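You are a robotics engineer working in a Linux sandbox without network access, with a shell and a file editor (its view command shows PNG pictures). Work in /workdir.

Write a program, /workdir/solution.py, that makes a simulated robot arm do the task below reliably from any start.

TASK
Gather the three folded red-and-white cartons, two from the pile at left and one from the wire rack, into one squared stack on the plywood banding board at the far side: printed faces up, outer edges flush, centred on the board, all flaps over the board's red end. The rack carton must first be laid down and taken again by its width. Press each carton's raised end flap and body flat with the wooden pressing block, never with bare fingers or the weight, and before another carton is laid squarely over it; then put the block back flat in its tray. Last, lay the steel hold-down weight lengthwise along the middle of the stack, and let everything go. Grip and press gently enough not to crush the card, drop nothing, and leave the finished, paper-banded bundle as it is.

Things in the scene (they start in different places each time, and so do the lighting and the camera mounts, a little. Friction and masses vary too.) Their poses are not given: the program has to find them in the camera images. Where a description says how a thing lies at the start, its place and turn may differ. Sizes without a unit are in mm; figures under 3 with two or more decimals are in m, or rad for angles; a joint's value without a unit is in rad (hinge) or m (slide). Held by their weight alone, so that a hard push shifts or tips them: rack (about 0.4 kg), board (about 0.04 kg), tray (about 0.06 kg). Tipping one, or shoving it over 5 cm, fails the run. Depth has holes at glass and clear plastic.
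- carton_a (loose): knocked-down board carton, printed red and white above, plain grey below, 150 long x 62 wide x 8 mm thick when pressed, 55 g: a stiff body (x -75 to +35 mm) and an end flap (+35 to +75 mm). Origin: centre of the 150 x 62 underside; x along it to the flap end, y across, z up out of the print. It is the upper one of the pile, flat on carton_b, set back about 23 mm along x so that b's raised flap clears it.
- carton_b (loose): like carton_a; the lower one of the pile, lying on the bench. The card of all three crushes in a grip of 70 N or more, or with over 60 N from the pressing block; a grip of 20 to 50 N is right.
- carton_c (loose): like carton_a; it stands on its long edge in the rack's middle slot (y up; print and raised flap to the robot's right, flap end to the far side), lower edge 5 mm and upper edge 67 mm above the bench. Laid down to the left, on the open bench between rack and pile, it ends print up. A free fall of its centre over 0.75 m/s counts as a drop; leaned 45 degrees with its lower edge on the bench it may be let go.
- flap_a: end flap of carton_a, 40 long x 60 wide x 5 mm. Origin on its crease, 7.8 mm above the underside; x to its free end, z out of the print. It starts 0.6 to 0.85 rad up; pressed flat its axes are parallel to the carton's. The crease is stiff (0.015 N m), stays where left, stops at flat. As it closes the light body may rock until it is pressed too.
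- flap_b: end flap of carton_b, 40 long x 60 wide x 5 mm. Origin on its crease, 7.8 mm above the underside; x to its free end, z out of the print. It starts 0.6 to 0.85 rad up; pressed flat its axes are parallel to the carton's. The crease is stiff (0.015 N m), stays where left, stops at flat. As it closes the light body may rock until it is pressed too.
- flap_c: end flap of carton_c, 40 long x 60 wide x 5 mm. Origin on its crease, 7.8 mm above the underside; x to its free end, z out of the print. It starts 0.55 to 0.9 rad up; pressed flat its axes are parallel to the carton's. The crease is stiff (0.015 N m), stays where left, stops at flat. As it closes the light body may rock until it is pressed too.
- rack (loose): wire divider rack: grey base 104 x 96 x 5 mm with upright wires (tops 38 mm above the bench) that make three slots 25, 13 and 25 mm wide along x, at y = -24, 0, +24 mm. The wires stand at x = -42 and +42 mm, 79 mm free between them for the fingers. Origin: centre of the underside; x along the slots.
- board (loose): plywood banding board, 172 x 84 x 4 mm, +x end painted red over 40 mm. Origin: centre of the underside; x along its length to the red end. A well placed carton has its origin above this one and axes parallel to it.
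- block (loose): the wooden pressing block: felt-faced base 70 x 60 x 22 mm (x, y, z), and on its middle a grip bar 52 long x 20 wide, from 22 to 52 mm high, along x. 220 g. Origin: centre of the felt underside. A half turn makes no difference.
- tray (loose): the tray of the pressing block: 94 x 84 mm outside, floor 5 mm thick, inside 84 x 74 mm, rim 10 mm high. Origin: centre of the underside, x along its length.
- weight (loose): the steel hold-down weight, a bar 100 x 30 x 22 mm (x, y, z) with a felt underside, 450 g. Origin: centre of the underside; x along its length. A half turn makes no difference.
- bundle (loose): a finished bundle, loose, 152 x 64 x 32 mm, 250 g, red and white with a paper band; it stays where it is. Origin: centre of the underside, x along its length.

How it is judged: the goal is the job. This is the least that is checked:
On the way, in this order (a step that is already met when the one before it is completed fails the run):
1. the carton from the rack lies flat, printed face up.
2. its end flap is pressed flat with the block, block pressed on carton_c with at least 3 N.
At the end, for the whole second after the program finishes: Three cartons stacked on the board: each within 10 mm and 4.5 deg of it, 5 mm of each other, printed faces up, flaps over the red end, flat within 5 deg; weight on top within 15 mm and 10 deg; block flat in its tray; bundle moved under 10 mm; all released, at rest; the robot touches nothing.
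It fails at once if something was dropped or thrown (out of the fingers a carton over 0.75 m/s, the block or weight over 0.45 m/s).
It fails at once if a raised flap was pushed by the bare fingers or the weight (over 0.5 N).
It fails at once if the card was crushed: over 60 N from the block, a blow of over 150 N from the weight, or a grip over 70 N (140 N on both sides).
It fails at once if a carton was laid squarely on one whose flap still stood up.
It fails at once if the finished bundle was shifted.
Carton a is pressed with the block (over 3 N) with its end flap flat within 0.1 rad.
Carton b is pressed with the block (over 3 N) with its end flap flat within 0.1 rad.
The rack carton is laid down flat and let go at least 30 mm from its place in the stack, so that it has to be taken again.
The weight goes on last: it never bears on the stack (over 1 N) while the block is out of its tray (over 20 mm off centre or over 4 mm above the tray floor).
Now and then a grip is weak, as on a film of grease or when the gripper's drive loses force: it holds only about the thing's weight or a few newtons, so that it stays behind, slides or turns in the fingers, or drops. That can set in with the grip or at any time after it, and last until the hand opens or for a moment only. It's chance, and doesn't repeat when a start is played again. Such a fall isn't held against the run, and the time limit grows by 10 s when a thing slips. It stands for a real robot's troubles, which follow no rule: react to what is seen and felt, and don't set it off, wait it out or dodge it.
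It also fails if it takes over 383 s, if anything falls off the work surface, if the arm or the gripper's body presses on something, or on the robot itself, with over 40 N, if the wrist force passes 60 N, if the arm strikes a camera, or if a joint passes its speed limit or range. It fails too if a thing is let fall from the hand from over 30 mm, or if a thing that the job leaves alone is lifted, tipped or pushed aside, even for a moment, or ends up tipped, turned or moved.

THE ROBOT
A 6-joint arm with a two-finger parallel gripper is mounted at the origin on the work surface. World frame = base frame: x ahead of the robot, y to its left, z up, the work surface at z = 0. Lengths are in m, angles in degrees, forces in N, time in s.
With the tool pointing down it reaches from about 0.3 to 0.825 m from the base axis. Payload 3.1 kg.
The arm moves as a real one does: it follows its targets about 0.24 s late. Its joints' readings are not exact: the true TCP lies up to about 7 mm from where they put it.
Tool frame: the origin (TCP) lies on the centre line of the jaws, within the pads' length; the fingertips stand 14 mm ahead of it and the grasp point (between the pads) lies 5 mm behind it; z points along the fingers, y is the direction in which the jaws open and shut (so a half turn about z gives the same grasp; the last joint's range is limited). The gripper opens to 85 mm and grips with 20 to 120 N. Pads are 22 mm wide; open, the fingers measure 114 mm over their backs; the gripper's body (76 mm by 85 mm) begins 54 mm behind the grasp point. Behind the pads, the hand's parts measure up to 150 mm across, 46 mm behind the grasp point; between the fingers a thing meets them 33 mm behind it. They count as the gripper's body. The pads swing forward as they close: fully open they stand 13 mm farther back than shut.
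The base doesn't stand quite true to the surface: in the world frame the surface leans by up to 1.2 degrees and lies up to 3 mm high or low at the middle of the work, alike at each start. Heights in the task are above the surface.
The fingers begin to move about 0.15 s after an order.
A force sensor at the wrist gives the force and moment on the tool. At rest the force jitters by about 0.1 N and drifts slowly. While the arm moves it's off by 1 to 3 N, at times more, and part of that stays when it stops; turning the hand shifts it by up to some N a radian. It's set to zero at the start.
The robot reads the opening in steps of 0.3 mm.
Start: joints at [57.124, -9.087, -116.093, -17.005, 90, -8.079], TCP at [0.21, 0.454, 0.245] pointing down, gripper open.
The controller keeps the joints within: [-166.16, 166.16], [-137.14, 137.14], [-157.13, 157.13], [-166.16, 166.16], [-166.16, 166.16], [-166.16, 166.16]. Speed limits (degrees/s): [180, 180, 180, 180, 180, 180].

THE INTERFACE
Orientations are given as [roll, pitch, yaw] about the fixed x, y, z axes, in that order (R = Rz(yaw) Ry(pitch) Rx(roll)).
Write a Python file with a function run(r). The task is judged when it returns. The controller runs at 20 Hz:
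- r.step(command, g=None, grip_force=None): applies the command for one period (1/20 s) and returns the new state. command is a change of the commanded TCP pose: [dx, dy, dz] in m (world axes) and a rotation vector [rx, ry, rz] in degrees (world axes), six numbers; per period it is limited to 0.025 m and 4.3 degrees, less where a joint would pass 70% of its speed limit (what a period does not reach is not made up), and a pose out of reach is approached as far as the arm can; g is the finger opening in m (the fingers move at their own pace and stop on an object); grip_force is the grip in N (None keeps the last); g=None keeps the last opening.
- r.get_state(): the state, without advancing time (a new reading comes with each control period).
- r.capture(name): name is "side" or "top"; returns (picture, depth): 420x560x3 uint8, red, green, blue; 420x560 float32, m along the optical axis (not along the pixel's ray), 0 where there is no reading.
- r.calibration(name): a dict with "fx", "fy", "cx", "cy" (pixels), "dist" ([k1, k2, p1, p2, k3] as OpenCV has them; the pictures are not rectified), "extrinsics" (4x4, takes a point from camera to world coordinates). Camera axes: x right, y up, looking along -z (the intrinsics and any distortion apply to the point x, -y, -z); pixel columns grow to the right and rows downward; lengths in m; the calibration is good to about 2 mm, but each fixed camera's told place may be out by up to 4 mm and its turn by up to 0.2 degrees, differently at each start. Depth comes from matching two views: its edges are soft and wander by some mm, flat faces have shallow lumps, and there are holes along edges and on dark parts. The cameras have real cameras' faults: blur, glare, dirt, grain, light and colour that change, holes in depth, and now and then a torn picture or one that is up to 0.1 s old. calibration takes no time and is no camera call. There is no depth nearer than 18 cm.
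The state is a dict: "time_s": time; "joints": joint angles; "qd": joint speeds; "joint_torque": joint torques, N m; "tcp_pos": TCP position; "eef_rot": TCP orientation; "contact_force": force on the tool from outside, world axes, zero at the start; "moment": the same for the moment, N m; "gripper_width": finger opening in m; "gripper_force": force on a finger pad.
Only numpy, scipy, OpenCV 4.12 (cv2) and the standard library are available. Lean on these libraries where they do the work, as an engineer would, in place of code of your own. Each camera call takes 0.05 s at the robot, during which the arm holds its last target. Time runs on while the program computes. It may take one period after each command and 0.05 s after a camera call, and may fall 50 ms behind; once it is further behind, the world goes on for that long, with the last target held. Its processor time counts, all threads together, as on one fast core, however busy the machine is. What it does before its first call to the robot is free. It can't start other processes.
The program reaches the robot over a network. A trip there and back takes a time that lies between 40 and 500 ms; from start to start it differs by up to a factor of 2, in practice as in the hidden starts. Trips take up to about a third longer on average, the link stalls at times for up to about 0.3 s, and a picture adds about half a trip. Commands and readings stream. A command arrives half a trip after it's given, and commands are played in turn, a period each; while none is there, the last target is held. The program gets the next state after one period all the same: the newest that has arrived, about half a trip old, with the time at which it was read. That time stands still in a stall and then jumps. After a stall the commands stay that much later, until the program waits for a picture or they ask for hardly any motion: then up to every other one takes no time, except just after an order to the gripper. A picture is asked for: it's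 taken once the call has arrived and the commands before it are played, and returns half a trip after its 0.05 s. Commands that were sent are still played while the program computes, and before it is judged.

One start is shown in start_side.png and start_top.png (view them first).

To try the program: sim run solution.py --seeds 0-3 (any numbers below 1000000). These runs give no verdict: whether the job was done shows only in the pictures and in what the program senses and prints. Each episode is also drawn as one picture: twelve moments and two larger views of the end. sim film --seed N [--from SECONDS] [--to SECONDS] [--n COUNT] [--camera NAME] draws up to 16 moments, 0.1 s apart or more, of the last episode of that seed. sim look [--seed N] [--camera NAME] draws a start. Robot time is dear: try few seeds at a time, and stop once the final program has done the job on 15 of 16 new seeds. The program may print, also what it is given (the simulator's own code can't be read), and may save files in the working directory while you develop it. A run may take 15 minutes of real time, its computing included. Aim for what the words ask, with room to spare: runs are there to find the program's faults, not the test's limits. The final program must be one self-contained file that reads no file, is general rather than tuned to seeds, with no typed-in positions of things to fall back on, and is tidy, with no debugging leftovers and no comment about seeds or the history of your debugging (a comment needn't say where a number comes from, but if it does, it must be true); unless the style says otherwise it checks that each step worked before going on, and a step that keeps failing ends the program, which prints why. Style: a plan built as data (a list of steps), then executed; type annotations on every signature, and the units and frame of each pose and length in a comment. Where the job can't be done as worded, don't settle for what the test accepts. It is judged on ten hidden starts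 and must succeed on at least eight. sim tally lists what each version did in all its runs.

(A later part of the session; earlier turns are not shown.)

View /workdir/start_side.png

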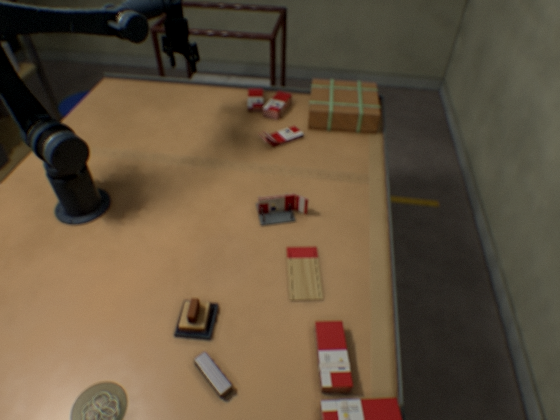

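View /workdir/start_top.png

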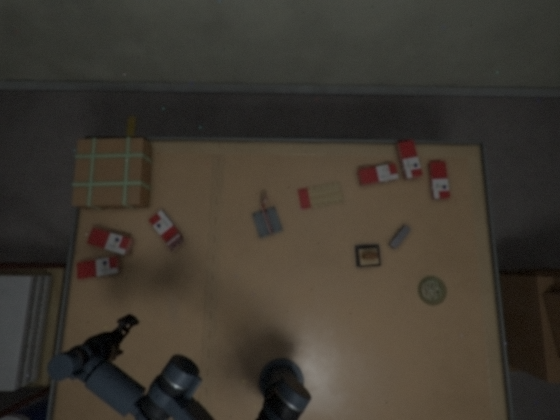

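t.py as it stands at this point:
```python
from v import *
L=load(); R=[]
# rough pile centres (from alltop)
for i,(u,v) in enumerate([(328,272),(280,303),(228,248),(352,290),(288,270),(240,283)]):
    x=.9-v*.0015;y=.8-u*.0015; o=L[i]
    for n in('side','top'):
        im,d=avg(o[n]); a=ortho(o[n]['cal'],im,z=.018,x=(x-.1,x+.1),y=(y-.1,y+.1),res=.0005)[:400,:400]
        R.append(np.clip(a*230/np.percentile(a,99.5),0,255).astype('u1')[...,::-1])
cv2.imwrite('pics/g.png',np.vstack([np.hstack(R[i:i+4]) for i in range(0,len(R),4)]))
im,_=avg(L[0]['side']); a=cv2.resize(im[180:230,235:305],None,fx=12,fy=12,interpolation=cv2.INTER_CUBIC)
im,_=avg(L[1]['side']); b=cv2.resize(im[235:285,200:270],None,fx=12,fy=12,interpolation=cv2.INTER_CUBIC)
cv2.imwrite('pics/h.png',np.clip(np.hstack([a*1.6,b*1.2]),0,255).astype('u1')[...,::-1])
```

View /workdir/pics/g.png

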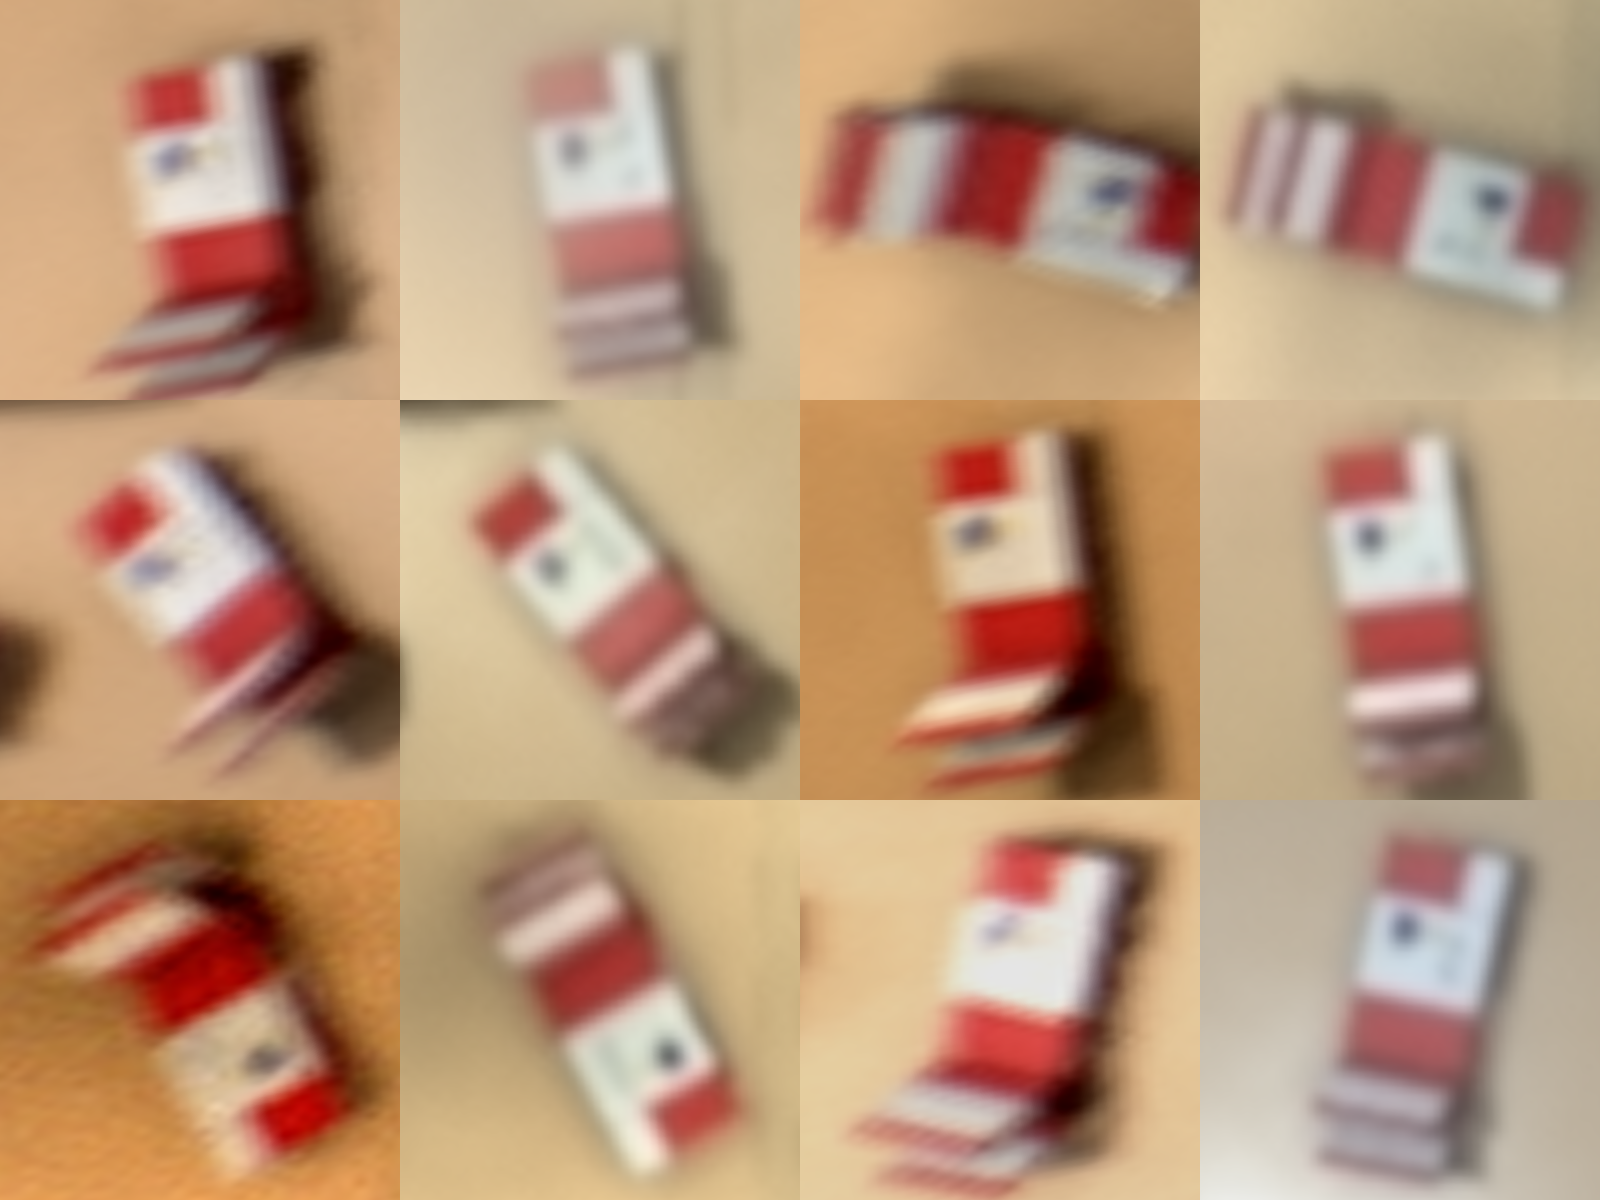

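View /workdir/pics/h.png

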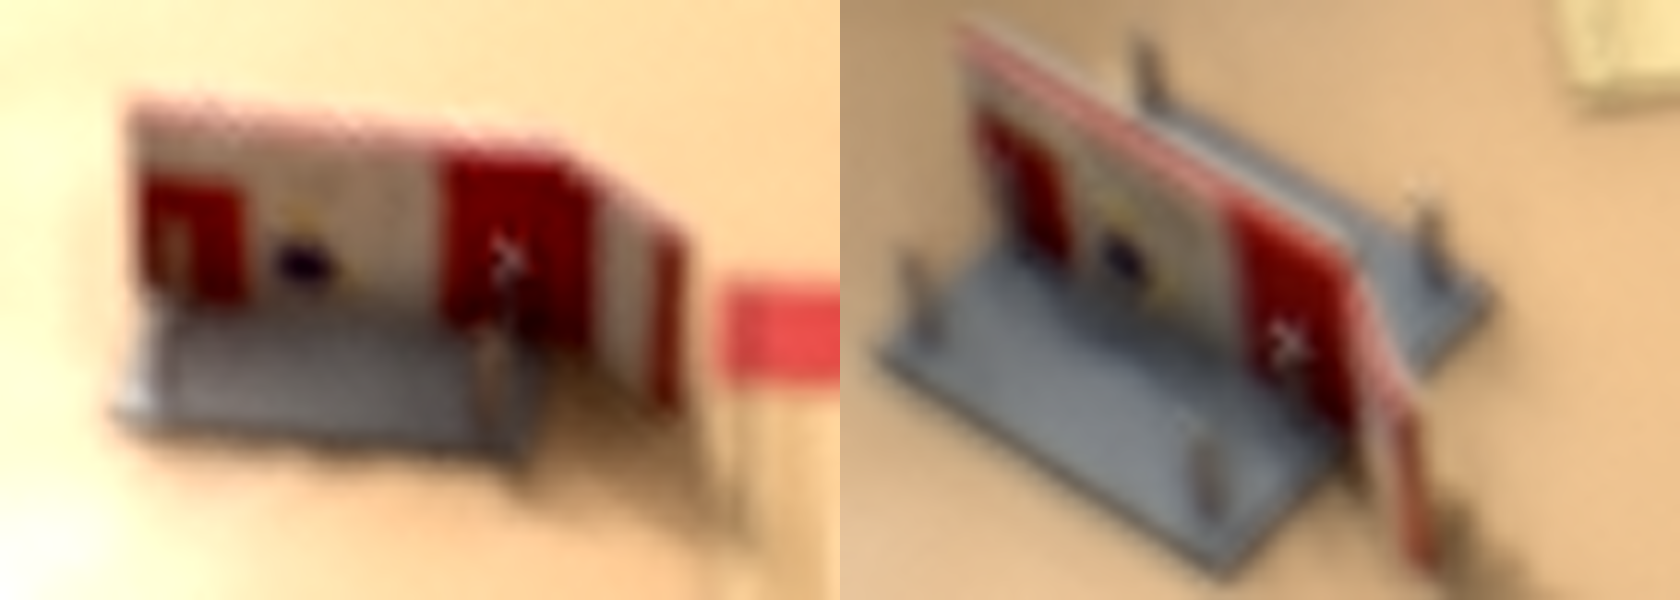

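```bash
cd /workdir; cat > solution.py <<'E'
"""Stack three folded cartons on the banding board, pressed flat, and weigh them down.

Units: m, rad, N and s, unless a comment says otherwise.
Frames:
  world  the robot's base frame.
  bench  the world frame tilted and lifted so that the work surface is z = 0.
  own    the frame of one thing, as the task describes it.
A pose is [x, y, z, roll, pitch, yaw] in the bench frame, R = Rz(yaw) Ry(pitch) Rx(roll).
The hand's pose is that of the shut fingertips; roll = pitch = 0 points it straight down.
"""
from __future__ import annotations

from dataclasses import dataclass, replace
from functools import partial
from typing import Any, Callable, Iterable, Sequence

import cv2
import numpy as np
from scipy import ndimage
from scipy.optimize import least_squares
from scipy.spatial.transform import Rotation

Array = np.ndarray
X, Y, Z, ROLL, PITCH, YAW = range(6)
PERIOD = 0.05  # s


class Failure(Exception):
    """The job cannot go on."""


class Mishap(Exception):
    """An attempt went wrong, but another one may be made after a fresh look."""


# ---------------------------------------------------------------- geometry

def pose_of(x: float = 0.0, y: float = 0.0, z: float = 0.0,
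            roll: float = 0.0, pitch: float = 0.0, yaw: float = 0.0) -> Array:
    return np.array([x, y, z, roll, pitch, yaw], float)


def matrix(pose: Array) -> Array:
    """The 4x4 transform of a pose."""
    out = np.eye(4)
    out[:3, :3] = Rotation.from_euler("xyz", pose[3:]).as_matrix()
    out[:3, 3] = pose[:3]
    return out


def apply(transform: Array, points: Array) -> Array:
    return points @ transform[:3, :3].T + transform[:3, 3]


def shifted(pose: Array, x: float = 0.0, y: float = 0.0, z: float = 0.0) -> Array:
    """The pose moved along its own axes (m)."""
    return np.r_[apply(matrix(pose), np.array([x, y, z])), pose[3:]]


def at_height(pose: Array, z: float) -> Array:
    """The pose moved vertically to z (m, bench frame)."""
    return np.r_[pose[:2], z, pose[3:]]


def wrap(angle: Any, period: float = 2 * np.pi) -> Any:
    return (angle + period / 2) % period - period / 2


def heading(yaw: float) -> Array:
    return np.array([np.cos(yaw), np.sin(yaw)])


def lay_out(local: Array, xy: Array, yaw: float) -> Array:
    """Points local (n, 2), turned by yaw and put at each of xy (m, 2): (m, n, 2), m, bench frame."""
    return xy[:, None] + local @ np.array([heading(yaw), heading(yaw + np.pi / 2)])


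def lattice(xs: Array, ys: Array) -> Array:
    return np.stack(np.meshgrid(xs, ys, indexing="ij"), -1).reshape(-1, 2)


def plane_frame(plane: Array) -> Array:
    """Transform from the frame of the plane z = plane . (x, y, 1) to the frame it is given in."""
    return matrix(pose_of(z=plane[2], roll=np.arctan(plane[1]), pitch=-np.arctan(plane[0])))


def arc(start: Array, end: Array, share: Array) -> Array:
    """Points (..., n, 2) from start to end (..., 2), even in distance and bearing from the base."""
    ends = [np.log(p[..., :1] + 1j * p[..., 1:2]) for p in (start, end)]
    points = np.exp(ends[0] + (ends[1] - ends[0]) * share)
    return np.stack([points.real, points.imag], -1)


# ---------------------------------------------------------------- the things

Box = tuple[float, float, float, float, float]  # m, own frame: x and y of centre, length, width, top
Patch = tuple[float, float, float, float]       # m, own frame: x from, x to, y from, y to

CARTON_WIDTH, CARTON_THICK = 0.062, 0.008  # m
CREASE_X, CREASE_Z, FLAP_LENGTH = 0.035, 0.0078, 0.040  # m, carton's own frame
PILE_SETBACK = 0.023  # m, of carton_a from carton_b along their x
RACK_FLOOR, RACK_TOP, TRAY_FLOOR = 0.005, 0.038, 0.005  # m above the bench
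FLAP_RAISED = 0.72  # rad, first guess at the angle of a flap that has not been pressed
FLAP_FLAT = 0.08  # rad, a flap seen lower than this is flat


@dataclass(frozen=True)
class Shape:
    """Boxes, given with the height of their undersides (m, own frame), and the print on the first."""
    boxes: tuple[tuple[Box, float], ...]
    red: tuple[Patch, ...] = ()
    blue: tuple[Patch, ...] = ()


CARTON = Shape((((-0.020, 0, 0.110, CARTON_WIDTH, CARTON_THICK), 0),),
               red=((-0.075, -0.045, -0.031, 0.011), (0.003, 0.035, -0.031, 0.031)),
               blue=((-0.037, -0.025, -0.017, -0.005),))
FLAP = Shape((((0.020, 0, FLAP_LENGTH, 0.060, 0.0), -0.005),),
             red=((0.0, 0.008, -0.030, 0.030), (0.030, 0.040, -0.030, 0.030)))
SHAPES = {
    "carton_a": CARTON, "carton_b": CARTON, "carton_c": CARTON,
    "board": Shape((((0, 0, 0.172, 0.084, 0.004), 0),), red=((0.046, 0.086, -0.042, 0.042),)),
    "rack": Shape((((0, 0, 0.104, 0.096, RACK_FLOOR), 0),)),
    "tray": Shape((((0, 0, 0.094, 0.084, 0.009), 0),)),
    "block": Shape((((0, 0, 0.070, 0.060, 0.022), 0), ((0, 0, 0.052, 0.020, 0.052), 0.022))),
    "weight": Shape((((0, 0, 0.100, 0.030, 0.022), 0),)),
}


@dataclass(frozen=True)
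class Thing:
    name: str
    pose: Array  # of its origin, bench frame
    flap: float = 0.0  # rad above flat; cartons only

    @property
    def is_carton(self) -> bool:
        return SHAPES[self.name] is CARTON

    @property
    def tilt(self) -> float:
        """Angle between its z and the bench's (rad)."""
        return float(np.arccos(np.clip(matrix(self.pose)[2, 2], -1, 1)))

    def parts(self) -> list[tuple[Shape, Array]]:
        """Its rigid parts, each with the transform from the part's frame to the bench frame."""
        frame = matrix(self.pose)
        parts = [(SHAPES[self.name], frame)]
        if self.is_carton:
            parts.append((FLAP, frame @ matrix(pose_of(CREASE_X, 0, CREASE_Z, pitch=-self.flap))))
        return parts


@dataclass(frozen=True)
class Face:
    corners: Array  # (4, 3), m, bench frame, anticlockwise seen from outside
    layer: int  # boxes of a higher layer hide those of a lower one
    ink: str = ""  # "" on the side of a box, else the colour of a patch printed on one


BOX_SIDES = ((1, 5, 7, 3), (0, 2, 6, 4), (0, 4, 5, 1), (2, 3, 7, 6), (0, 1, 3, 2), (4, 6, 7, 5))


def faces_of(thing: Thing) -> list[Face]:
    """All faces of a thing; the first is the top of its first box."""
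    faces = []
    for shape, frame in thing.parts():
        for layer, ((x, y, length, width, top), bottom) in enumerate(shape.boxes):
            corners = apply(frame, np.array([[x + i * length, y + j * width, z] for i in (-0.5, 0.5)
                                             for j in (-0.5, 0.5) for z in (bottom, top)]))
            faces += [Face(corners[list(side)], layer) for side in BOX_SIDES]
        top = shape.boxes[0][0][4]
        for ink, patches in (("red" if shape is not FLAP else "flap red", shape.red), ("blue", shape.blue)):
            for x0, x1, y0, y1 in patches:
                corners = np.array([[x0, y0, top], [x1, y0, top], [x1, y1, top], [x0, y1, top]])
                faces.append(Face(apply(frame, corners), 0, ink))
    return faces


def normal_of(face: Face) -> Array:
    (ax, ay, az), (bx, by, bz) = face.corners[1] - face.corners[0], face.corners[3] - face.corners[0]
    normal = np.array([ay * bz - az * by, az * bx - ax * bz, ax * by - ay * bx])
    return normal / np.linalg.norm(normal)


def from_above(things: Iterable[Thing], xy: Array) -> tuple[Array, Array]:
    """Height (m, bench frame) of the modelled things at points xy (..., 2), and whether it is red there."""
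    height, red = np.zeros(xy.shape[:-1]), np.zeros(xy.shape[:-1])
    for face in (face for thing in things for face in faces_of(thing)):
        if normal_of(face)[2] > 0.1:
            origin, edges = face.corners[0], face.corners[[1, 3]] - face.corners[0]
            share = (xy - origin[:2]) @ np.linalg.inv(edges[:, :2])
            z = origin[2] + share @ edges[:, 2]
            on_top = (np.abs(share - 0.5).max(-1) <= 0.5) & (z > height - 1e-6)
            height[on_top], red[on_top] = z[on_top], "red" in face.ink
    return height, red


def footing(thing: Thing) -> Array:
    """Points (n, 2) (m, bench frame) spread over the middle of the thing's underside."""
    x, _, length, width, _ = SHAPES[thing.name].boxes[0][0]
    spread = np.linspace(-0.3, 0.3, 5)
    return lay_out(lattice(x + spread * length, spread * width), thing.pose[None, :2], thing.pose[YAW])[0]


def support_under(thing: Thing, others: Iterable[Thing]) -> float:
    """Height (m, bench frame) at which the thing would lie flat on the others."""
    heights = [float(np.median(from_above([other], footing(thing))[0])) for other in others
               if other.name != "tray"]
    trays = [other for other in others if other.name == "tray"]
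    if np.median(from_above(trays, footing(thing))[0]) > 0:
        heights.append(TRAY_FLOOR)
    return max(heights, default=0.0)


def pile_at(pose: Array) -> list[Thing]:
    return [Thing("carton_b", shifted(pose, x=PILE_SETBACK), FLAP_RAISED),
            Thing("carton_a", shifted(pose, z=CARTON_THICK), FLAP_RAISED)]


def rack_at(pose: Array) -> list[Thing]:
    standing = shifted(pose, 0.020, CARTON_THICK / 2, RACK_FLOOR + CARTON_WIDTH / 2)
    return [Thing("rack", pose), Thing("carton_c", standing + pose_of(roll=np.pi / 2), FLAP_RAISED)]


def tray_at(pose: Array) -> list[Thing]:
    return [Thing("tray", pose), Thing("block", shifted(pose, z=TRAY_FLOOR))]


def alone_at(name: str, flap: float, pose: Array) -> list[Thing]:
    return [Thing(name, pose, flap)]


Group = Callable[[Array], list[Thing]]  # things that lie together, from the pose of the group
GROUPS_AT_START: dict[str, Group] = {
    "pile": pile_at, "rack": rack_at, "tray": tray_at,
    "weight": partial(alone_at, "weight", 0.0), "board": partial(alone_at, "board", 0.0)}


# ---------------------------------------------------------------- seeing

CELL = 0.004  # m, of the maps
MAP_X, MAP_Y = np.arange(0.16, 0.92, CELL), np.arange(-0.76, 0.76, CELL)  # m, bench frame
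MAP_XY = lattice(MAP_X, MAP_Y).reshape(len(MAP_X), len(MAP_Y), 2)
REACH = (0.30, 0.82)  # m from the base axis
BLUR = 1.0  # pixels, standard deviation
COLOUR_NOISE, HEIGHT_NOISE = 0.025, 0.003  # share of the bench's brightness; m


def cells(xy: Array) -> tuple[Array, Array]:
    """Map indices of points xy (..., 2) (m, bench frame)."""
    return tuple(np.clip(((xy[..., i] - axis[0]) / CELL + 0.5).astype(int), 0, len(axis) - 1)
                 for i, axis in enumerate((MAP_X, MAP_Y)))


def widened(heights: Array, radius: float) -> Array:
    """A height map with everything on it grown by radius (m)."""
    size = 2 * int(round(radius / CELL)) + 1
    return cv2.dilate(heights.astype(np.float32), cv2.getStructuringElement(cv2.MORPH_ELLIPSE, (size, size)))


class Camera:
    """A fixed camera and its latest picture."""

    def __init__(self, robot: Any, name: str) -> None:
        told = robot.calibration(name)
        self.robot, self.name = robot, name
        self.lens = np.array([[told["fx"], 0, told["cx"]], [0, told["fy"], told["cy"]], [0, 0, 1]])
        self.distortion = np.array(told["dist"], float)
        # From OpenCV's camera axes to the world frame; to the bench frame after Scene.survey.
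        self.frame = np.array(told["extrinsics"], float) @ np.diag([1, -1, -1, 1])
        self.colour = self.depth = self.rays = np.empty(0)

    def expose(self, count: int) -> None:
        """Average count pictures; depth is NaN where most of them have no reading."""
        pictures, depths = map(np.array, zip(*(self.robot.capture(self.name) for _ in range(count))))
        self.colour = pictures.mean(0, dtype=np.float32)
        seen = (depths > 0).sum(0)
        self.depth = np.where(2 * seen >= count, depths.sum(0) / np.maximum(seen, 1), np.nan)
        if not self.rays.size:
            rows, columns = self.depth.shape
            pixels = lattice(np.arange(float(rows)), np.arange(float(columns)))[:, None, ::-1].copy()
            flat = cv2.undistortPoints(pixels, self.lens, self.distortion).reshape(rows, columns, 2)
            self.rays = np.dstack([flat, np.ones((rows, columns))])

    def cloud(self) -> Array:
        return apply(self.frame, self.rays * self.depth[..., None])

    def project(self, points: Array) -> Array:
        """Pixels (..., 2) (column, row) of points (..., 3) (m, bench frame)."""
        local = apply(np.linalg.inv(self.frame), points.reshape(-1, 3))
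        pixels, _ = cv2.projectPoints(local, np.zeros(3), np.zeros(3), self.lens, self.distortion)
        return pixels.reshape(points.shape[:-1] + (2,))

    def bench_plane(self) -> Array:
        """The work surface as z = plane . (x, y, 1) (m, world frame), as this camera sees it."""
        points = self.cloud()[::2, ::2].reshape(-1, 3)
        points = points[np.all(np.abs(points - [0.55, 0, 0]) < [0.25, 0.5, 0.03], axis=1)]
        design, keep = np.c_[points[:, :2], np.ones(len(points))], np.ones(len(points), bool)
        for _ in range(8):
            plane = np.linalg.lstsq(design[keep], points[keep, 2], rcond=None)[0]
            error = points[:, 2] - design @ plane
            keep = np.abs(error) < 2.5 * error[keep].std()
        return plane

    def maps(self) -> tuple[Array, Array]:
        """Height (m, bench frame) and redness (0 to 1) on the map's cells; the arm is left out."""
        points = self.cloud()
        keep = np.all(np.abs(points - [MAP_X.mean(), 0, 0.05]) < [np.ptp(MAP_X) / 2, MAP_Y[-1], 0.07], axis=2)
        points, colour = points[keep], self.colour[keep] + 5
        redness = np.log(colour[:, 0] / colour[:, 1])
        redness = np.clip((redness - np.median(redness) - 0.08) / 0.2, 0, 1)
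        layers = np.full((2,) + MAP_XY.shape[:2], np.nan)
        order = np.argsort(points[:, 2])
        layers[(slice(None),) + cells(points[order])] = points[order, 2], redness[order]
        nearest = ndimage.distance_transform_edt(np.isnan(layers[0]), return_distances=False, return_indices=True)
        height, redness = (ndimage.gaussian_filter(layer[tuple(nearest)], 0.6) for layer in layers)
        return height, redness


@dataclass(frozen=True)
class Drawing:
    """One thing as a camera should see it, over n pixels."""
    opacity: Array  # (n,)
    height: Array  # (n,), m, bench frame, times opacity
    regions: Array  # (k, n): the cover of each region of one colour; the first is the top face


class Window:
    """The pixels around one thing in one camera, to be compared with drawings of it."""

    def __init__(self, camera: Camera, thing: Thing, others: Sequence[Thing]) -> None:
        self.camera = camera
        outline = camera.project(np.concatenate([face.corners for face in faces_of(thing)]))
        mask = np.zeros(camera.depth.shape, np.uint8)
        cv2.fillConvexPoly(mask, cv2.convexHull(outline.round().astype(np.int32)), 1)
        rows, columns = np.nonzero(cv2.dilate(mask, np.ones((9, 9), np.uint8)))
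        self.pixels = np.array([columns, rows, np.ones(len(rows))], np.float32)
        self.usable = len(rows) > 200
        if not self.usable:
            return
        self.height = apply(camera.frame, camera.rays[rows, columns] * camera.depth[rows, columns, None])[:, 2]
        self.has_depth = np.isfinite(self.height)
        near = sorted((other for other in others if np.linalg.norm(other.pose[:2] - thing.pose[:2]) < 0.18),
                      key=lambda other: other.pose[Z])
        self.under = [self.draw(other) for other in near if other.pose[Z] <= thing.pose[Z] + 0.002]
        self.over = [self.draw(other) for other in near if other.pose[Z] > thing.pose[Z] + 0.002]
        offsets = self.pixels[:2] - self.pixels[:2].mean(1, keepdims=True)
        self.shading = np.vstack([self.pixels[2:], offsets / np.abs(offsets).max()])
        # Shadows change the colour along the bench's own, so that direction counts for little.
        bench = np.median(camera.colour[max(rows.min() - 20, 0):rows.max() + 20,
                                        max(columns.min() - 20, 0):columns.max() + 20].reshape(-1, 3), axis=0)
        along = bench / np.linalg.norm(bench)
        self.colour = camera.colour[rows, columns] / bench.mean() @ (np.eye(3) - 0.8 * np.outer(along, along))

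    def draw(self, thing: Thing) -> Drawing:
        faces, eye = faces_of(thing), self.camera.frame[:3, 3]
        shown = [i for i, face in enumerate(faces) if normal_of(face) @ (eye - face.corners[0]) > 0.02]
        corners = np.array([faces[i].corners for i in shown])
        quads = self.camera.project(corners)
        along = np.roll(quads, -1, axis=1) - quads
        inward = along[..., ::-1] * [1, -1] / np.linalg.norm(along, axis=2, keepdims=True)
        lines = np.dstack([inward, -(inward * quads).sum(2)]).astype(np.float32)
        inside = lines @ self.pixels  # (face, edge, pixel), pixels from the edge
        soft = np.tanh(inside * np.float32(0.85 / BLUR))
        cover = np.maximum(soft[:, 0] + soft[:, 2], 0) * np.maximum(soft[:, 1] + soft[:, 3], 0) / 4
        inside = np.maximum(inside, 1e-3)
        z = corners[..., 2:].astype(np.float32)
        heights = (z[:, 0] + (z[:, 1] - z[:, 0]) * inside[:, 3] / (inside[:, 1] + inside[:, 3])
                   + (z[:, 3] - z[:, 0]) * inside[:, 0] / (inside[:, 0] + inside[:, 2]))
        solid = np.array([not faces[i].ink for i in shown])
        layers = np.array([faces[i].layer for i in shown])
        cover[layers == 0] *= 1 - np.minimum(cover[solid & (layers == 1)].sum(0), 1)
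        cover /= np.maximum(cover[solid].sum(0), 1)
        labels = list(dict.fromkeys(face.ink or i for i, face in enumerate(faces)))
        regions = np.zeros((len(labels), cover.shape[1]), np.float32)
        for i, share in zip(shown, cover):
            regions[labels.index(faces[i].ink or i)] += share
        return Drawing(cover[solid].sum(0), (cover * heights)[solid].sum(0), regions)

    def compare(self, thing: Thing) -> tuple[Array, Array, Array]:
        """Per pixel: error of colour (n, 3), error of height (m) and the share that shows the thing's top.

        The colour of each region is whatever fits best, so the light does not matter."""
        own = self.draw(thing)
        regions, height, clear, top = [], 0.0, 1.0, own.regions[0]
        for drawing in reversed(self.under + [own] + self.over):
            if drawing is own:
                top = top * clear
            regions.append(drawing.regions * clear)
            height = height + drawing.height * clear
            clear = clear * (1 - drawing.opacity)
        basis = np.vstack(regions + [self.shading]).astype(float)
        basis = basis[np.abs(basis).max(1) > 0.01]
        colours = np.linalg.solve(basis @ basis.T + 0.3 * np.eye(len(basis)), basis @ self.colour)
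        return self.colour - basis.T @ colours, np.where(self.has_depth, self.height - height, 0), top

    def residuals(self, thing: Thing, level: bool) -> Array:
        """Errors in units of their noise; with level, a height error common to all pixels is forgiven."""
        colour, height, _ = self.compare(thing)
        if level:
            height = height - self.has_depth * np.clip(height, -0.004, 0.004).mean()
        return np.r_[colour.ravel() / COLOUR_NOISE, height / HEIGHT_NOISE]


def refine(thing: Thing, others: Sequence[Thing], cameras: Sequence[Camera], free: bool = False) -> Thing:
    """Fit x, y, yaw and the flap to the pictures; with free also z, roll and pitch."""
    axes = [X, Y, YAW] + [Z, ROLL, PITCH] * free + [6] * thing.is_carton
    scale = np.array([0.001, 0.001, 0.001, 0.03, 0.02, 0.02, 0.05])[axes]  # m or rad per unit
    for _ in range(3):
        start = np.r_[thing.pose, thing.flap]
        windows = [window for camera in cameras if (window := Window(camera, thing, others)).usable]
        if not windows:
            break

        def varied(change: Array) -> Thing:
            values = start.copy()
            values[axes] += change * scale
            return Thing(thing.name, values[:6], float(values[6]))

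        def residuals(change: Array) -> Array:
            return np.concatenate([window.residuals(varied(change), not free) for window in windows] + [0.1 * change])

        def jacobian(change: Array) -> Array:
            base = residuals(change)
            return np.array([(residuals(change + step) - base) / 0.1 for step in 0.1 * np.eye(len(axes))]).T

        change = least_squares(residuals, np.zeros(len(axes)), jacobian, loss="soft_l1", x_scale=3.0,
                               ftol=3e-4, max_nfev=10).x
        thing = varied(change)
        if np.abs(change).max() < 4:
            break
    return thing


def misfit(thing: Thing, others: Sequence[Thing], cameras: Sequence[Camera]) -> float:
    """Typical height error (m) over the visible top of the thing, after smoothing out the noise."""
    errors = []
    for camera in cameras:
        window = Window(camera, thing, others)
        if window.usable:
            _, height, top = window.compare(thing)
            used = (top > 0.7) & window.has_depth
            if used.sum() >= 20:
                design = window.shading[:, used].T
                errors.append(np.sqrt(np.mean((design @ np.linalg.lstsq(design, height[used], rcond=None)[0]) ** 2)))
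    return float(np.mean(errors)) if errors else np.inf


def search(group: Group, height: Array, redness: Array, ground: Array, slack: float) -> list[tuple[float, Array]]:
    """The likeliest few (cost, pose) for a group of things that stands on ground, or up to slack (m) above it.

    height and ground are height maps (m, bench frame)."""
    things = group(pose_of())
    local = lattice(np.arange(-0.12, 0.1201, 0.004), np.arange(-0.08, 0.0801, 0.004))
    model, red = from_above(things, local)
    tops = model.reshape(61, 41)
    body = tops > 0
    inner = body & (ndimage.maximum_filter(tops, 2) - ndimage.minimum_filter(tops, 2) < 0.006)
    ring = ndimage.binary_dilation(body, iterations=3) & ~ndimage.binary_dilation(body, iterations=1)
    inner, ring = (np.flatnonzero(mask)[::max(1, mask.sum() // count) | 1] for mask, count in ((inner, 110), (ring, 40)))
    rise = (height - ground).astype(np.float32)
    rise_inside, rise_outside = model[inner].astype(np.float32), min(tops[body].min(), 0.012)
    tolerance = 0.003 + 0.25 * rise_inside
    printed = any(SHAPES[thing.name].red for thing in things)
    radius = np.linalg.norm(MAP_XY, axis=2)
    plausible = ((ndimage.uniform_filter(rise, 5) > 0.0022) & (rise < model.max() + slack + 0.01)
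                 & (radius > REACH[0]) & (radius < REACH[1]) & (np.indices(rise.shape).sum(0) % 2 == 0))
    spots = MAP_XY[plausible]
    if not len(spots):
        return []

    def costs(xy: Array, yaw: float) -> Array:
        on, around = cells(lay_out(local[inner], xy, yaw)), cells(lay_out(local[ring], xy, yaw))
        error = rise[on] - rise_inside
        error -= np.clip(error, 0, slack)
        cost = np.minimum((error / tolerance) ** 2, 1).mean(1)
        cost += 0.5 * np.clip(rise[around] / rise_outside, 0, 1).mean(1)
        return cost + np.abs(redness[on] - red[inner]).mean(1) * (1.0 if printed else 0.3)

    coarse = np.radians(np.arange(-180, 180, 20))
    spots = spots[np.argsort(np.min([costs(spots, yaw) for yaw in coarse], axis=0))[:150]]
    fine = np.radians(np.arange(-180, 180, 4))
    table = np.array([costs(spots, yaw) for yaw in fine])
    found: list[tuple[float, Array]] = []
    for spot in np.argsort(table.min(0)):
        if len(found) < 3 and all(np.linalg.norm(spots[spot] - pose[:2]) > 0.02 for _, pose in found):
            found.append((float(table[:, spot].min()), pose_of(*spots[spot], yaw=fine[table[:, spot].argmin()])))
    return found


class Scene:
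    """What is known of the things on the bench."""
    MAX_MISFIT = 0.0035  # m
    MAX_COST = 0.75

    def __init__(self, robot: Any) -> None:
        self.cameras = [Camera(robot, "top"), Camera(robot, "side")]
        self.things: dict[str, Thing] = {}
        self.fresh: set[str] = set()  # located in the latest pictures
        self.height = self.redness = self.clutter = np.zeros(MAP_XY.shape[:2])

    def others(self, *names: str) -> list[Thing]:
        return [thing for thing in self.things.values() if thing.name not in names]

    def survey(self) -> Array:
        """Find the bench and everything on it; returns the bench's plane (m, world frame)."""
        for camera in self.cameras:
            camera.expose(4)
        planes = [camera.bench_plane() for camera in self.cameras]
        plane = np.mean(planes, axis=0)
        for camera, own in zip(self.cameras, planes):
            eye = apply(np.linalg.inv(plane_frame(plane)), camera.frame[:3, 3])
            camera.frame = np.linalg.inv(plane_frame(own)) @ camera.frame
            camera.frame[:2, 3] = eye[:2]
        self.height, self.redness = self.cameras[0].maps()
        for name, group in GROUPS_AT_START.items():
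            found = search(group, self.height, self.redness, from_above(self.others(), MAP_XY)[0], 0.0)
            if not found or found[0][0] > self.MAX_COST:
                raise Failure(f"the {name} is nowhere to be seen")
            self.things.update({thing.name: thing for thing in group(found[0][1])})
        self.register(("carton_a", "board", "block", "weight", "rack"))
        for name in ("carton_c", "rack", "tray", "block", "weight", "board", "carton_b", "carton_a"):
            self.things[name] = refine(self.things[name], self.others(name), self.cameras)
        self.fresh = set(self.things)
        modelled = widened(from_above(self.others(), MAP_XY)[0], 0.016) > 0
        self.clutter = np.where(modelled | (self.height < 0.008), 0, self.height)
        return plane

    def register(self, names: Sequence[str]) -> None:
        """Move each camera half of the way to where both see the named things alike."""
        seen = np.array([[refine(self.things[name], self.others(name), [camera]).pose[:2] for name in names]
                         for camera in self.cameras])
        middle = seen.mean(0)
        lever = (middle - middle.mean(0))[:, ::-1] * [-1, 1]
        x, y, turn = least_squares(lambda v: (v[:2] + v[2] * lever - (seen[1] - seen[0]) / 2).ravel() / 0.0005,
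                                   np.zeros(3), loss="soft_l1").x
        pivot = matrix(pose_of(*middle.mean(0)))
        for camera, sign in zip(self.cameras, (1, -1)):
            camera.frame = pivot @ matrix(sign * pose_of(x, y, yaw=turn)) @ np.linalg.inv(pivot) @ camera.frame
        for name, xy in zip(names, middle):
            self.things[name] = replace(self.things[name], pose=np.r_[xy, self.things[name].pose[2:]])

    def look(self) -> None:
        for camera in self.cameras:
            camera.expose(2)
        self.height, self.redness = self.cameras[0].maps()
        self.fresh = set()

    def expect(self, thing: Thing) -> None:
        self.things[thing.name] = thing

    def locate(self, name: str) -> Thing:
        """The thing in the latest pictures: where it is expected, or else wherever it has got to."""
        if name not in self.fresh:
            expected = self.things[name]
            thing = self.confirm(expected)
            if thing is None:
                ground = np.maximum(from_above(self.others(name), MAP_XY)[0], widened(self.clutter, 0.004))
                for cost, pose in search(partial(alone_at, name, expected.flap), self.height, self.redness, ground, 0.02):
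                    guess = replace(expected, pose=pose)
                    guess = replace(guess, pose=at_height(pose, support_under(guess, self.others(name))))
                    if cost < self.MAX_COST and (thing := self.confirm(guess) or self.confirm(guess, free=True)):
                        break
            if thing is None:
                raise Mishap(f"{name} is not to be seen lying right side up")
            self.things[name] = thing
            self.fresh.add(name)
        return self.things[name]

    def confirm(self, guess: Thing, free: bool = False) -> Thing | None:
        """The guess fitted to the pictures, or None if they do not bear it out."""
        others = self.others(guess.name)
        thing = refine(guess, others, self.cameras, free)
        if misfit(thing, others, self.cameras) > self.MAX_MISFIT:
            return None
        return thing

    def obstacles(self, *ignored: str) -> Array:
        """Height map (m, bench frame) of all but the ignored things, the rack's wires included."""
        heights = np.maximum(self.clutter, from_above(self.others(*ignored), MAP_XY)[0])
        return np.maximum(heights, RACK_TOP * (from_above([self.things["rack"]], MAP_XY)[0] > 0))
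E
cat > off.py <<'E'
import sys,time,cv2,numpy as np
import solution as S, v
np.set_printoptions(suppress=True,linewidth=200,precision=1)
class Fake:
    def __init__(s,o,k=0): s.o=o; s.i={'top':k,'side':k}
    def calibration(s,n): return s.o[n]['cal']
    def capture(s,n):
        s.i[n]+=1; return s.o[n]['fr'][(s.i[n]-1)%len(s.o[n]['fr'])]
U=np.array([1e3]*3+[57.3]*3)
def tile(sc,name,cam,k=5):
    t=sc.things[name]; u,w=cam.project(t.pose[:3]); k=k*(1.5 if cam.name=='top' else 1)
    M=np.array([[k,0,190-k*u],[0,k,190-k*w]]); im=cv2.warpAffine(cam.colour[...,::-1].copy(),M,(380,380),flags=cv2.INTER_CUBIC)
    im=np.clip(im*170/np.median(im[...,2]),0,255).astype('u1')
    for t in sc.things.values():
      for f in S.faces_of(t):
        if S.normal_of(f)@(cam.frame[:3,3]-f.corners[0])>0: cv2.polylines(im,[(((cam.project(f.corners)-[u,w])*k+190)*16).astype('i4')],True,(0,255,0),1,cv2.LINE_AA,4)
    return im
if __name__=='__main__':
  s0=S.search
  def s1(*a):
    r=s0(*a); print('   search',[(round(c,2),(p*U)[[0,1,5]].round().tolist()) for c,p in r]); return r
  S.search=s1
  R=[]
  for o in v.load():
    sc=S.Scene(Fake(o)); t=time.process_time(); sc.survey(); print('time',time.process_time()-t)
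    for n,t in sc.things.items():
        a,b=[S.refine(t,sc.others(n),[c]) for c in sc.cameras]
        print(f'{n:9}',(t.pose*U)[[0,1,5]],round(t.flap,2),'side-top',((b.pose-a.pose)*U)[[0,1,5]],round(b.flap-a.flap,2),'mis',round(1e3*S.misfit(t,sc.others(n),sc.cameras),1))
    R.append(np.vstack([np.hstack([tile(sc,n,c) for n in('carton_a','carton_c','board','block','weight')]) for c in sc.cameras]))
  cv2.imwrite('pics/g.png',np.vstack(R[:2])); cv2.imwrite('pics/h.png',np.vstack(R[2:4]));cv2.imwrite('pics/i.png',np.vstack(R[4:]))
E
OMP_NUM_THREADS=1 OPENBLAS_NUM_THREADS=1 python3 off.py
```

View /workdir/pics/g.png

```text
   search [(0.46, [492.0, 308.0, -168.0]), (0.83, [488.0, 288.0, 172.0]), (0.86, [472.0, 304.0, -168.0])]
   search [(0.37, [572.0, 76.0, -176.0]), (0.45, [716.0, -4.0, 76.0]), (0.47, [720.0, 16.0, -24.0])]
   search [(0.29, [532.0, -476.0, 112.0]), (0.63, [520.0, -456.0, -72.0]), (0.67, [536.0, -496.0, 108.0])]
   search [(0.18, [404.0, -372.0, 100.0]), (0.34, [408.0, -392.0, 100.0]), (0.39, [396.0, -348.0, -76.0])]
   search [(0.34, [708.0, 20.0, 92.0]), (0.54, [712.0, 0.0, 92.0]), (0.55, [704.0, 40.0, 92.0])]
time 4.639018192
carton_b  [ 461.6  292.7 -170. ] 1.03 side-top [ 0.3 -0.6  0.6] -0.03 mis inf
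carton_a  [ 485.6  301.  -170. ] 0.8 side-top [-1.   0.5  0.1] -0.04 mis 0.8
rack      [ 569.5   74.6 -179.2] 0.0 side-top [ 0.9 -0.2  1.3] 0.0 mis 1.0
carton_c  [ 555.3   70.2 -180.8] 1.27 side-top [ 4.6 -0.8  1.6] -0.99 mis inf
tray      [ 527.6 -477.9  112.2] 0.0 side-top [-1.2 -0.8  0.3] 0.0 mis 1.9
block     [ 527.  -475.6  112.2] 0.0 side-top [-0.6 -1.5  0.8] 0.0 mis 0.7
weight    [ 402.6 -373.9  100.8] 0.0 side-top [-0.2 -0.2 -0.6] 0.0 mis 1.0
board     [708.1  18.   95.5] 0.0 side-top [0.2 2.2 0.6] 0.0 mis 0.5
   search [(0.39, [440.0, 368.0, 76.0]), (0.78, [428.0, 332.0, -108.0]), (0.87, [460.0, 364.0, 88.0])]
   search [(0.25, [600.0, 8.0, -68.0]), (0.36, [604.0, -12.0, -72.0]), (0.38, [492.0, -132.0, 156.0])]
   search [(0.29, [488.0, -464.0, -100.0]), (0.63, [492.0, -444.0, -104.0]), (0.65, [484.0, -484.0, 72.0])]
   search [(0.21, [588.0, -348.0, -104.0]), (0.38, [592.0, -328.0, -100.0]), (0.4, [584.0, -368.0, 76.0])]
   search [(0.72, [616.0, 88.0, -176.0]), (0.79, [552.0, 56.0, 60.0]), (0.83, [600.0, 72.0, 140.0])]
time 3.9249494059999996
carton_b  [446.7 387.8  73.6] 0.66 side-top [-2.7 -4.7 -1.2] -0.05 mis inf
carton_a  [444.  364.2  74.8] 0.76 side-top [-0.9 -2.3 -0.1] 0.21 mis 0.7
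rack      [595.8  14.5 -68.9] 0.0 side-top [-7.8 -1.9  4. ] 0.0 mis 2.0
carton_c  [604.   -1.7 -80.2] -0.0 side-top [ 1.7 20.1  2.5] 1.06 mis 33.4
tray      [ 490.9 -468.4 -100.3] 0.0 side-top [-1.  -1.7 -1. ] 0.0 mis 1.7
block     [ 489.9 -465.9 -102.4] 0.0 side-top [-0.2 -1.7  0.3] 0.0 mis 1.6
weight    [ 591.2 -348.3 -105.7] 0.0 side-top [-0.5 -0.2 -0.8] 0.0 mis 0.4
board     [ 615.1   54.5 -227.6] 0.0 side-top [-2.  -1.9 -0.1] 0.0 mis 2.2
   search [(0.4, [528.0, 456.0, -140.0]), (0.77, [560.0, 480.0, 36.0]), (0.83, [524.0, 476.0, -160.0])]
   search [(0.37, [704.0, -24.0, -72.0]), (0.37, [448.0, 0.0, 160.0]), (0.42, [700.0, -4.0, -72.0])]
   search [(0.34, [500.0, -460.0, -80.0]), (0.65, [512.0, -480.0, 112.0]), (0.65, [496.0, -440.0, -76.0])]
   search [(0.15, [372.0, -372.0, -20.0]), (0.34, [392.0, -376.0, 164.0]), (0.36, [352.0, -368.0, -16.0])]
   search [(0.75, [644.0, 52.0, 20.0]), (0.79, [672.0, 24.0, 72.0]), (0.84, [456.0, -16.0, -64.0])]
time 4.393685419999999
carton_b  [ 516.3  441.2 -142.2] 0.7 side-top [ 4.  -1.3 -5.1] -0.09 mis inf
carton_a  [ 528.3  455.3 -140.3] 0.71 side-top [ 1.2 -0.8  0.6] 0.02 mis 0.8
rack      [700.2 -26.6 -78.7] 0.0 side-top [-3.1 -4.7  1.6] 0.0 mis 2.6
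carton_c  [704.3 -23.3 -89.1] -0.02 side-top [-0.4  3.2  1.9] 0.02 mis 32.0
tray      [ 503.7 -462.9  -80.8] 0.0 side-top [ 0.8 -0.2 -0.8] 0.0 mis 1.5
block     [ 502.4 -458.6  -80.9] 0.0 side-top [ 0.5  1.1 -0.6] 0.0 mis 0.8
weight    [ 374.4 -371.1  -15.5] 0.0 side-top [ 1.7 -0.3  0.6] 0.0 mis 0.8
board     [674.4  26.2 -13.1] 0.0 side-top [45.3 26.8  7.7] 0.0 mis 2.5
   search [(0.37, [468.0, 268.0, -172.0]), (0.78, [508.0, 276.0, 16.0]), (0.78, [472.0, 288.0, 172.0])]
   search [(0.34, [708.0, 28.0, -104.0]), (0.4, [452.0, -116.0, 172.0]), (0.42, [712.0, 48.0, 12.0])]
   search [(0.28, [500.0, -300.0, 100.0]), (0.57, [496.0, -280.0, -84.0]), (0.67, [504.0, -320.0, 96.0])]
   search [(0.18, [504.0, -440.0, 12.0]), (0.38, [388.0, 668.0, -80.0]), (0.4, [524.0, -436.0, -172.0])]
   search [(0.7, [764.0, 100.0, 156.0]), (0.72, [744.0, 72.0, 116.0]), (0.78, [368.0, 288.0, -4.0])]
time 4.251182953000001
carton_b  [ 443.   265.9 -172.8] 0.86 side-top [-4.5  0.9 -0.4] 0.05 mis inf
carton_a  [ 467.2  271.7 -172. ] 0.69 side-top [-2.   1.4  0.2] 0.02 mis 0.8
rack      [706.8  29.2 -97.7] 0.0 side-top [ 2.   4.4 -0.5] 0.0 mis 1.7
carton_c  [712.4  74.7 -91. ] -0.0 side-top [-1.9 23.4  6.3] -1.49 mis 33.8
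tray      [ 496.8 -298.1  102. ] 0.0 side-top [-0.5 -0.9 -0.4] 0.0 mis 1.6
block     [ 498.5 -293.2  101.9] 0.0 side-top [-1.2 -1.   0.3] 0.0 mis 0.7
weight    [ 503.5 -437.4   11.8] 0.0 side-top [ 0.  -0.1 -0.7] 0.0 mis 0.8
board     [741.9  80.6 193. ] 0.0 side-top [-4.9 -1.2  2.8] 0.0 mis 2.1
   search [(0.4, [488.0, 360.0, 24.0]), (0.84, [452.0, 340.0, -148.0]), (0.86, [484.0, 380.0, 20.0])]
   search [(0.34, [444.0, 28.0, 156.0]), (0.45, [616.0, 80.0, -88.0]), (0.49, [624.0, 112.0, 156.0])]
   search [(0.3, [556.0, -292.0, -68.0]), (0.66, [552.0, -272.0, 112.0]), (0.71, [568.0, -312.0, 112.0])]
   search [(0.13, [360.0, -224.0, -76.0]), (0.32, [356.0, -204.0, -76.0]), (0.38, [364.0, -244.0, -80.0])]
   search [(0.19, [624.0, 120.0, 76.0]), (0.39, [620.0, 100.0, 76.0]), (0.44, [644.0, 116.0, 92.0])]
time 4.5248817220000035
carton_b  [506.3 366.9  29. ] 0.71 side-top [0.7 2.2 1.3] -0.03 mis inf
carton_a  [487.6 360.4  29.5] 0.75 side-top [-0.2  2.   0.4] 0.08 mis 1.4
rack      [449.   26.4 155.4] 0.0 side-top [ 0.3 -0.3 -0.7] 0.0 mis 5.1
carton_c  [425.8  32.7 154.6] 0.78 side-top [-7.8  7.5 -1.8] 0.05 mis inf
tray      [ 555.6 -293.2  -68.1] 0.0 side-top [-0.9 -2.4  0.3] 0.0 mis 1.9
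block     [ 555.7 -292.   -68.4] 0.0 side-top [-0.8 -1.2  0.2] 0.0 mis 0.7
weight    [ 364.8 -227.2  -74.8] 0.0 side-top [-0.  -1.5  0.9] 0.0 mis 0.7
board     [626.1 118.3  77.8] 0.0 side-top [0.3 1.1 0.5] 0.0 mis 0.6
   search [(0.43, [480.0, 432.0, 168.0]), (0.79, [516.0, 428.0, -12.0]), (0.8, [484.0, 452.0, 164.0])]
   search [(0.34, [632.0, 0.0, -108.0]), (0.4, [456.0, -32.0, 156.0]), (0.42, [628.0, -20.0, -112.0])]
   search [(0.3, [556.0, -292.0, -68.0]), (0.6, [568.0, -312.0, 108.0]), (0.62, [552.0, -272.0, -76.0])]
   search [(0.15, [520.0, -416.0, -12.0]), (0.35, [500.0, -412.0, -12.0]), (0.38, [540.0, -420.0, -16.0])]
   search [(0.81, [628.0, 60.0, 36.0]), (0.81, [664.0, 48.0, 96.0]), (0.81, [184.0, -760.0, -4.0])]
Traceback (most recent call last):
  File "/workdir/off.py", line 25, in <module>
    sc=S.Scene(Fake(o)); t=time.process_time(); sc.survey(); print('time',time.process_time()-t)
                                                ~~~~~~~~~^^
  File "/workdir/solution.py", line 520, in survey
    raise Failure(f"the {name} is nowhere to be seen")
solution.Failure: the board is nowhere to be seen
```

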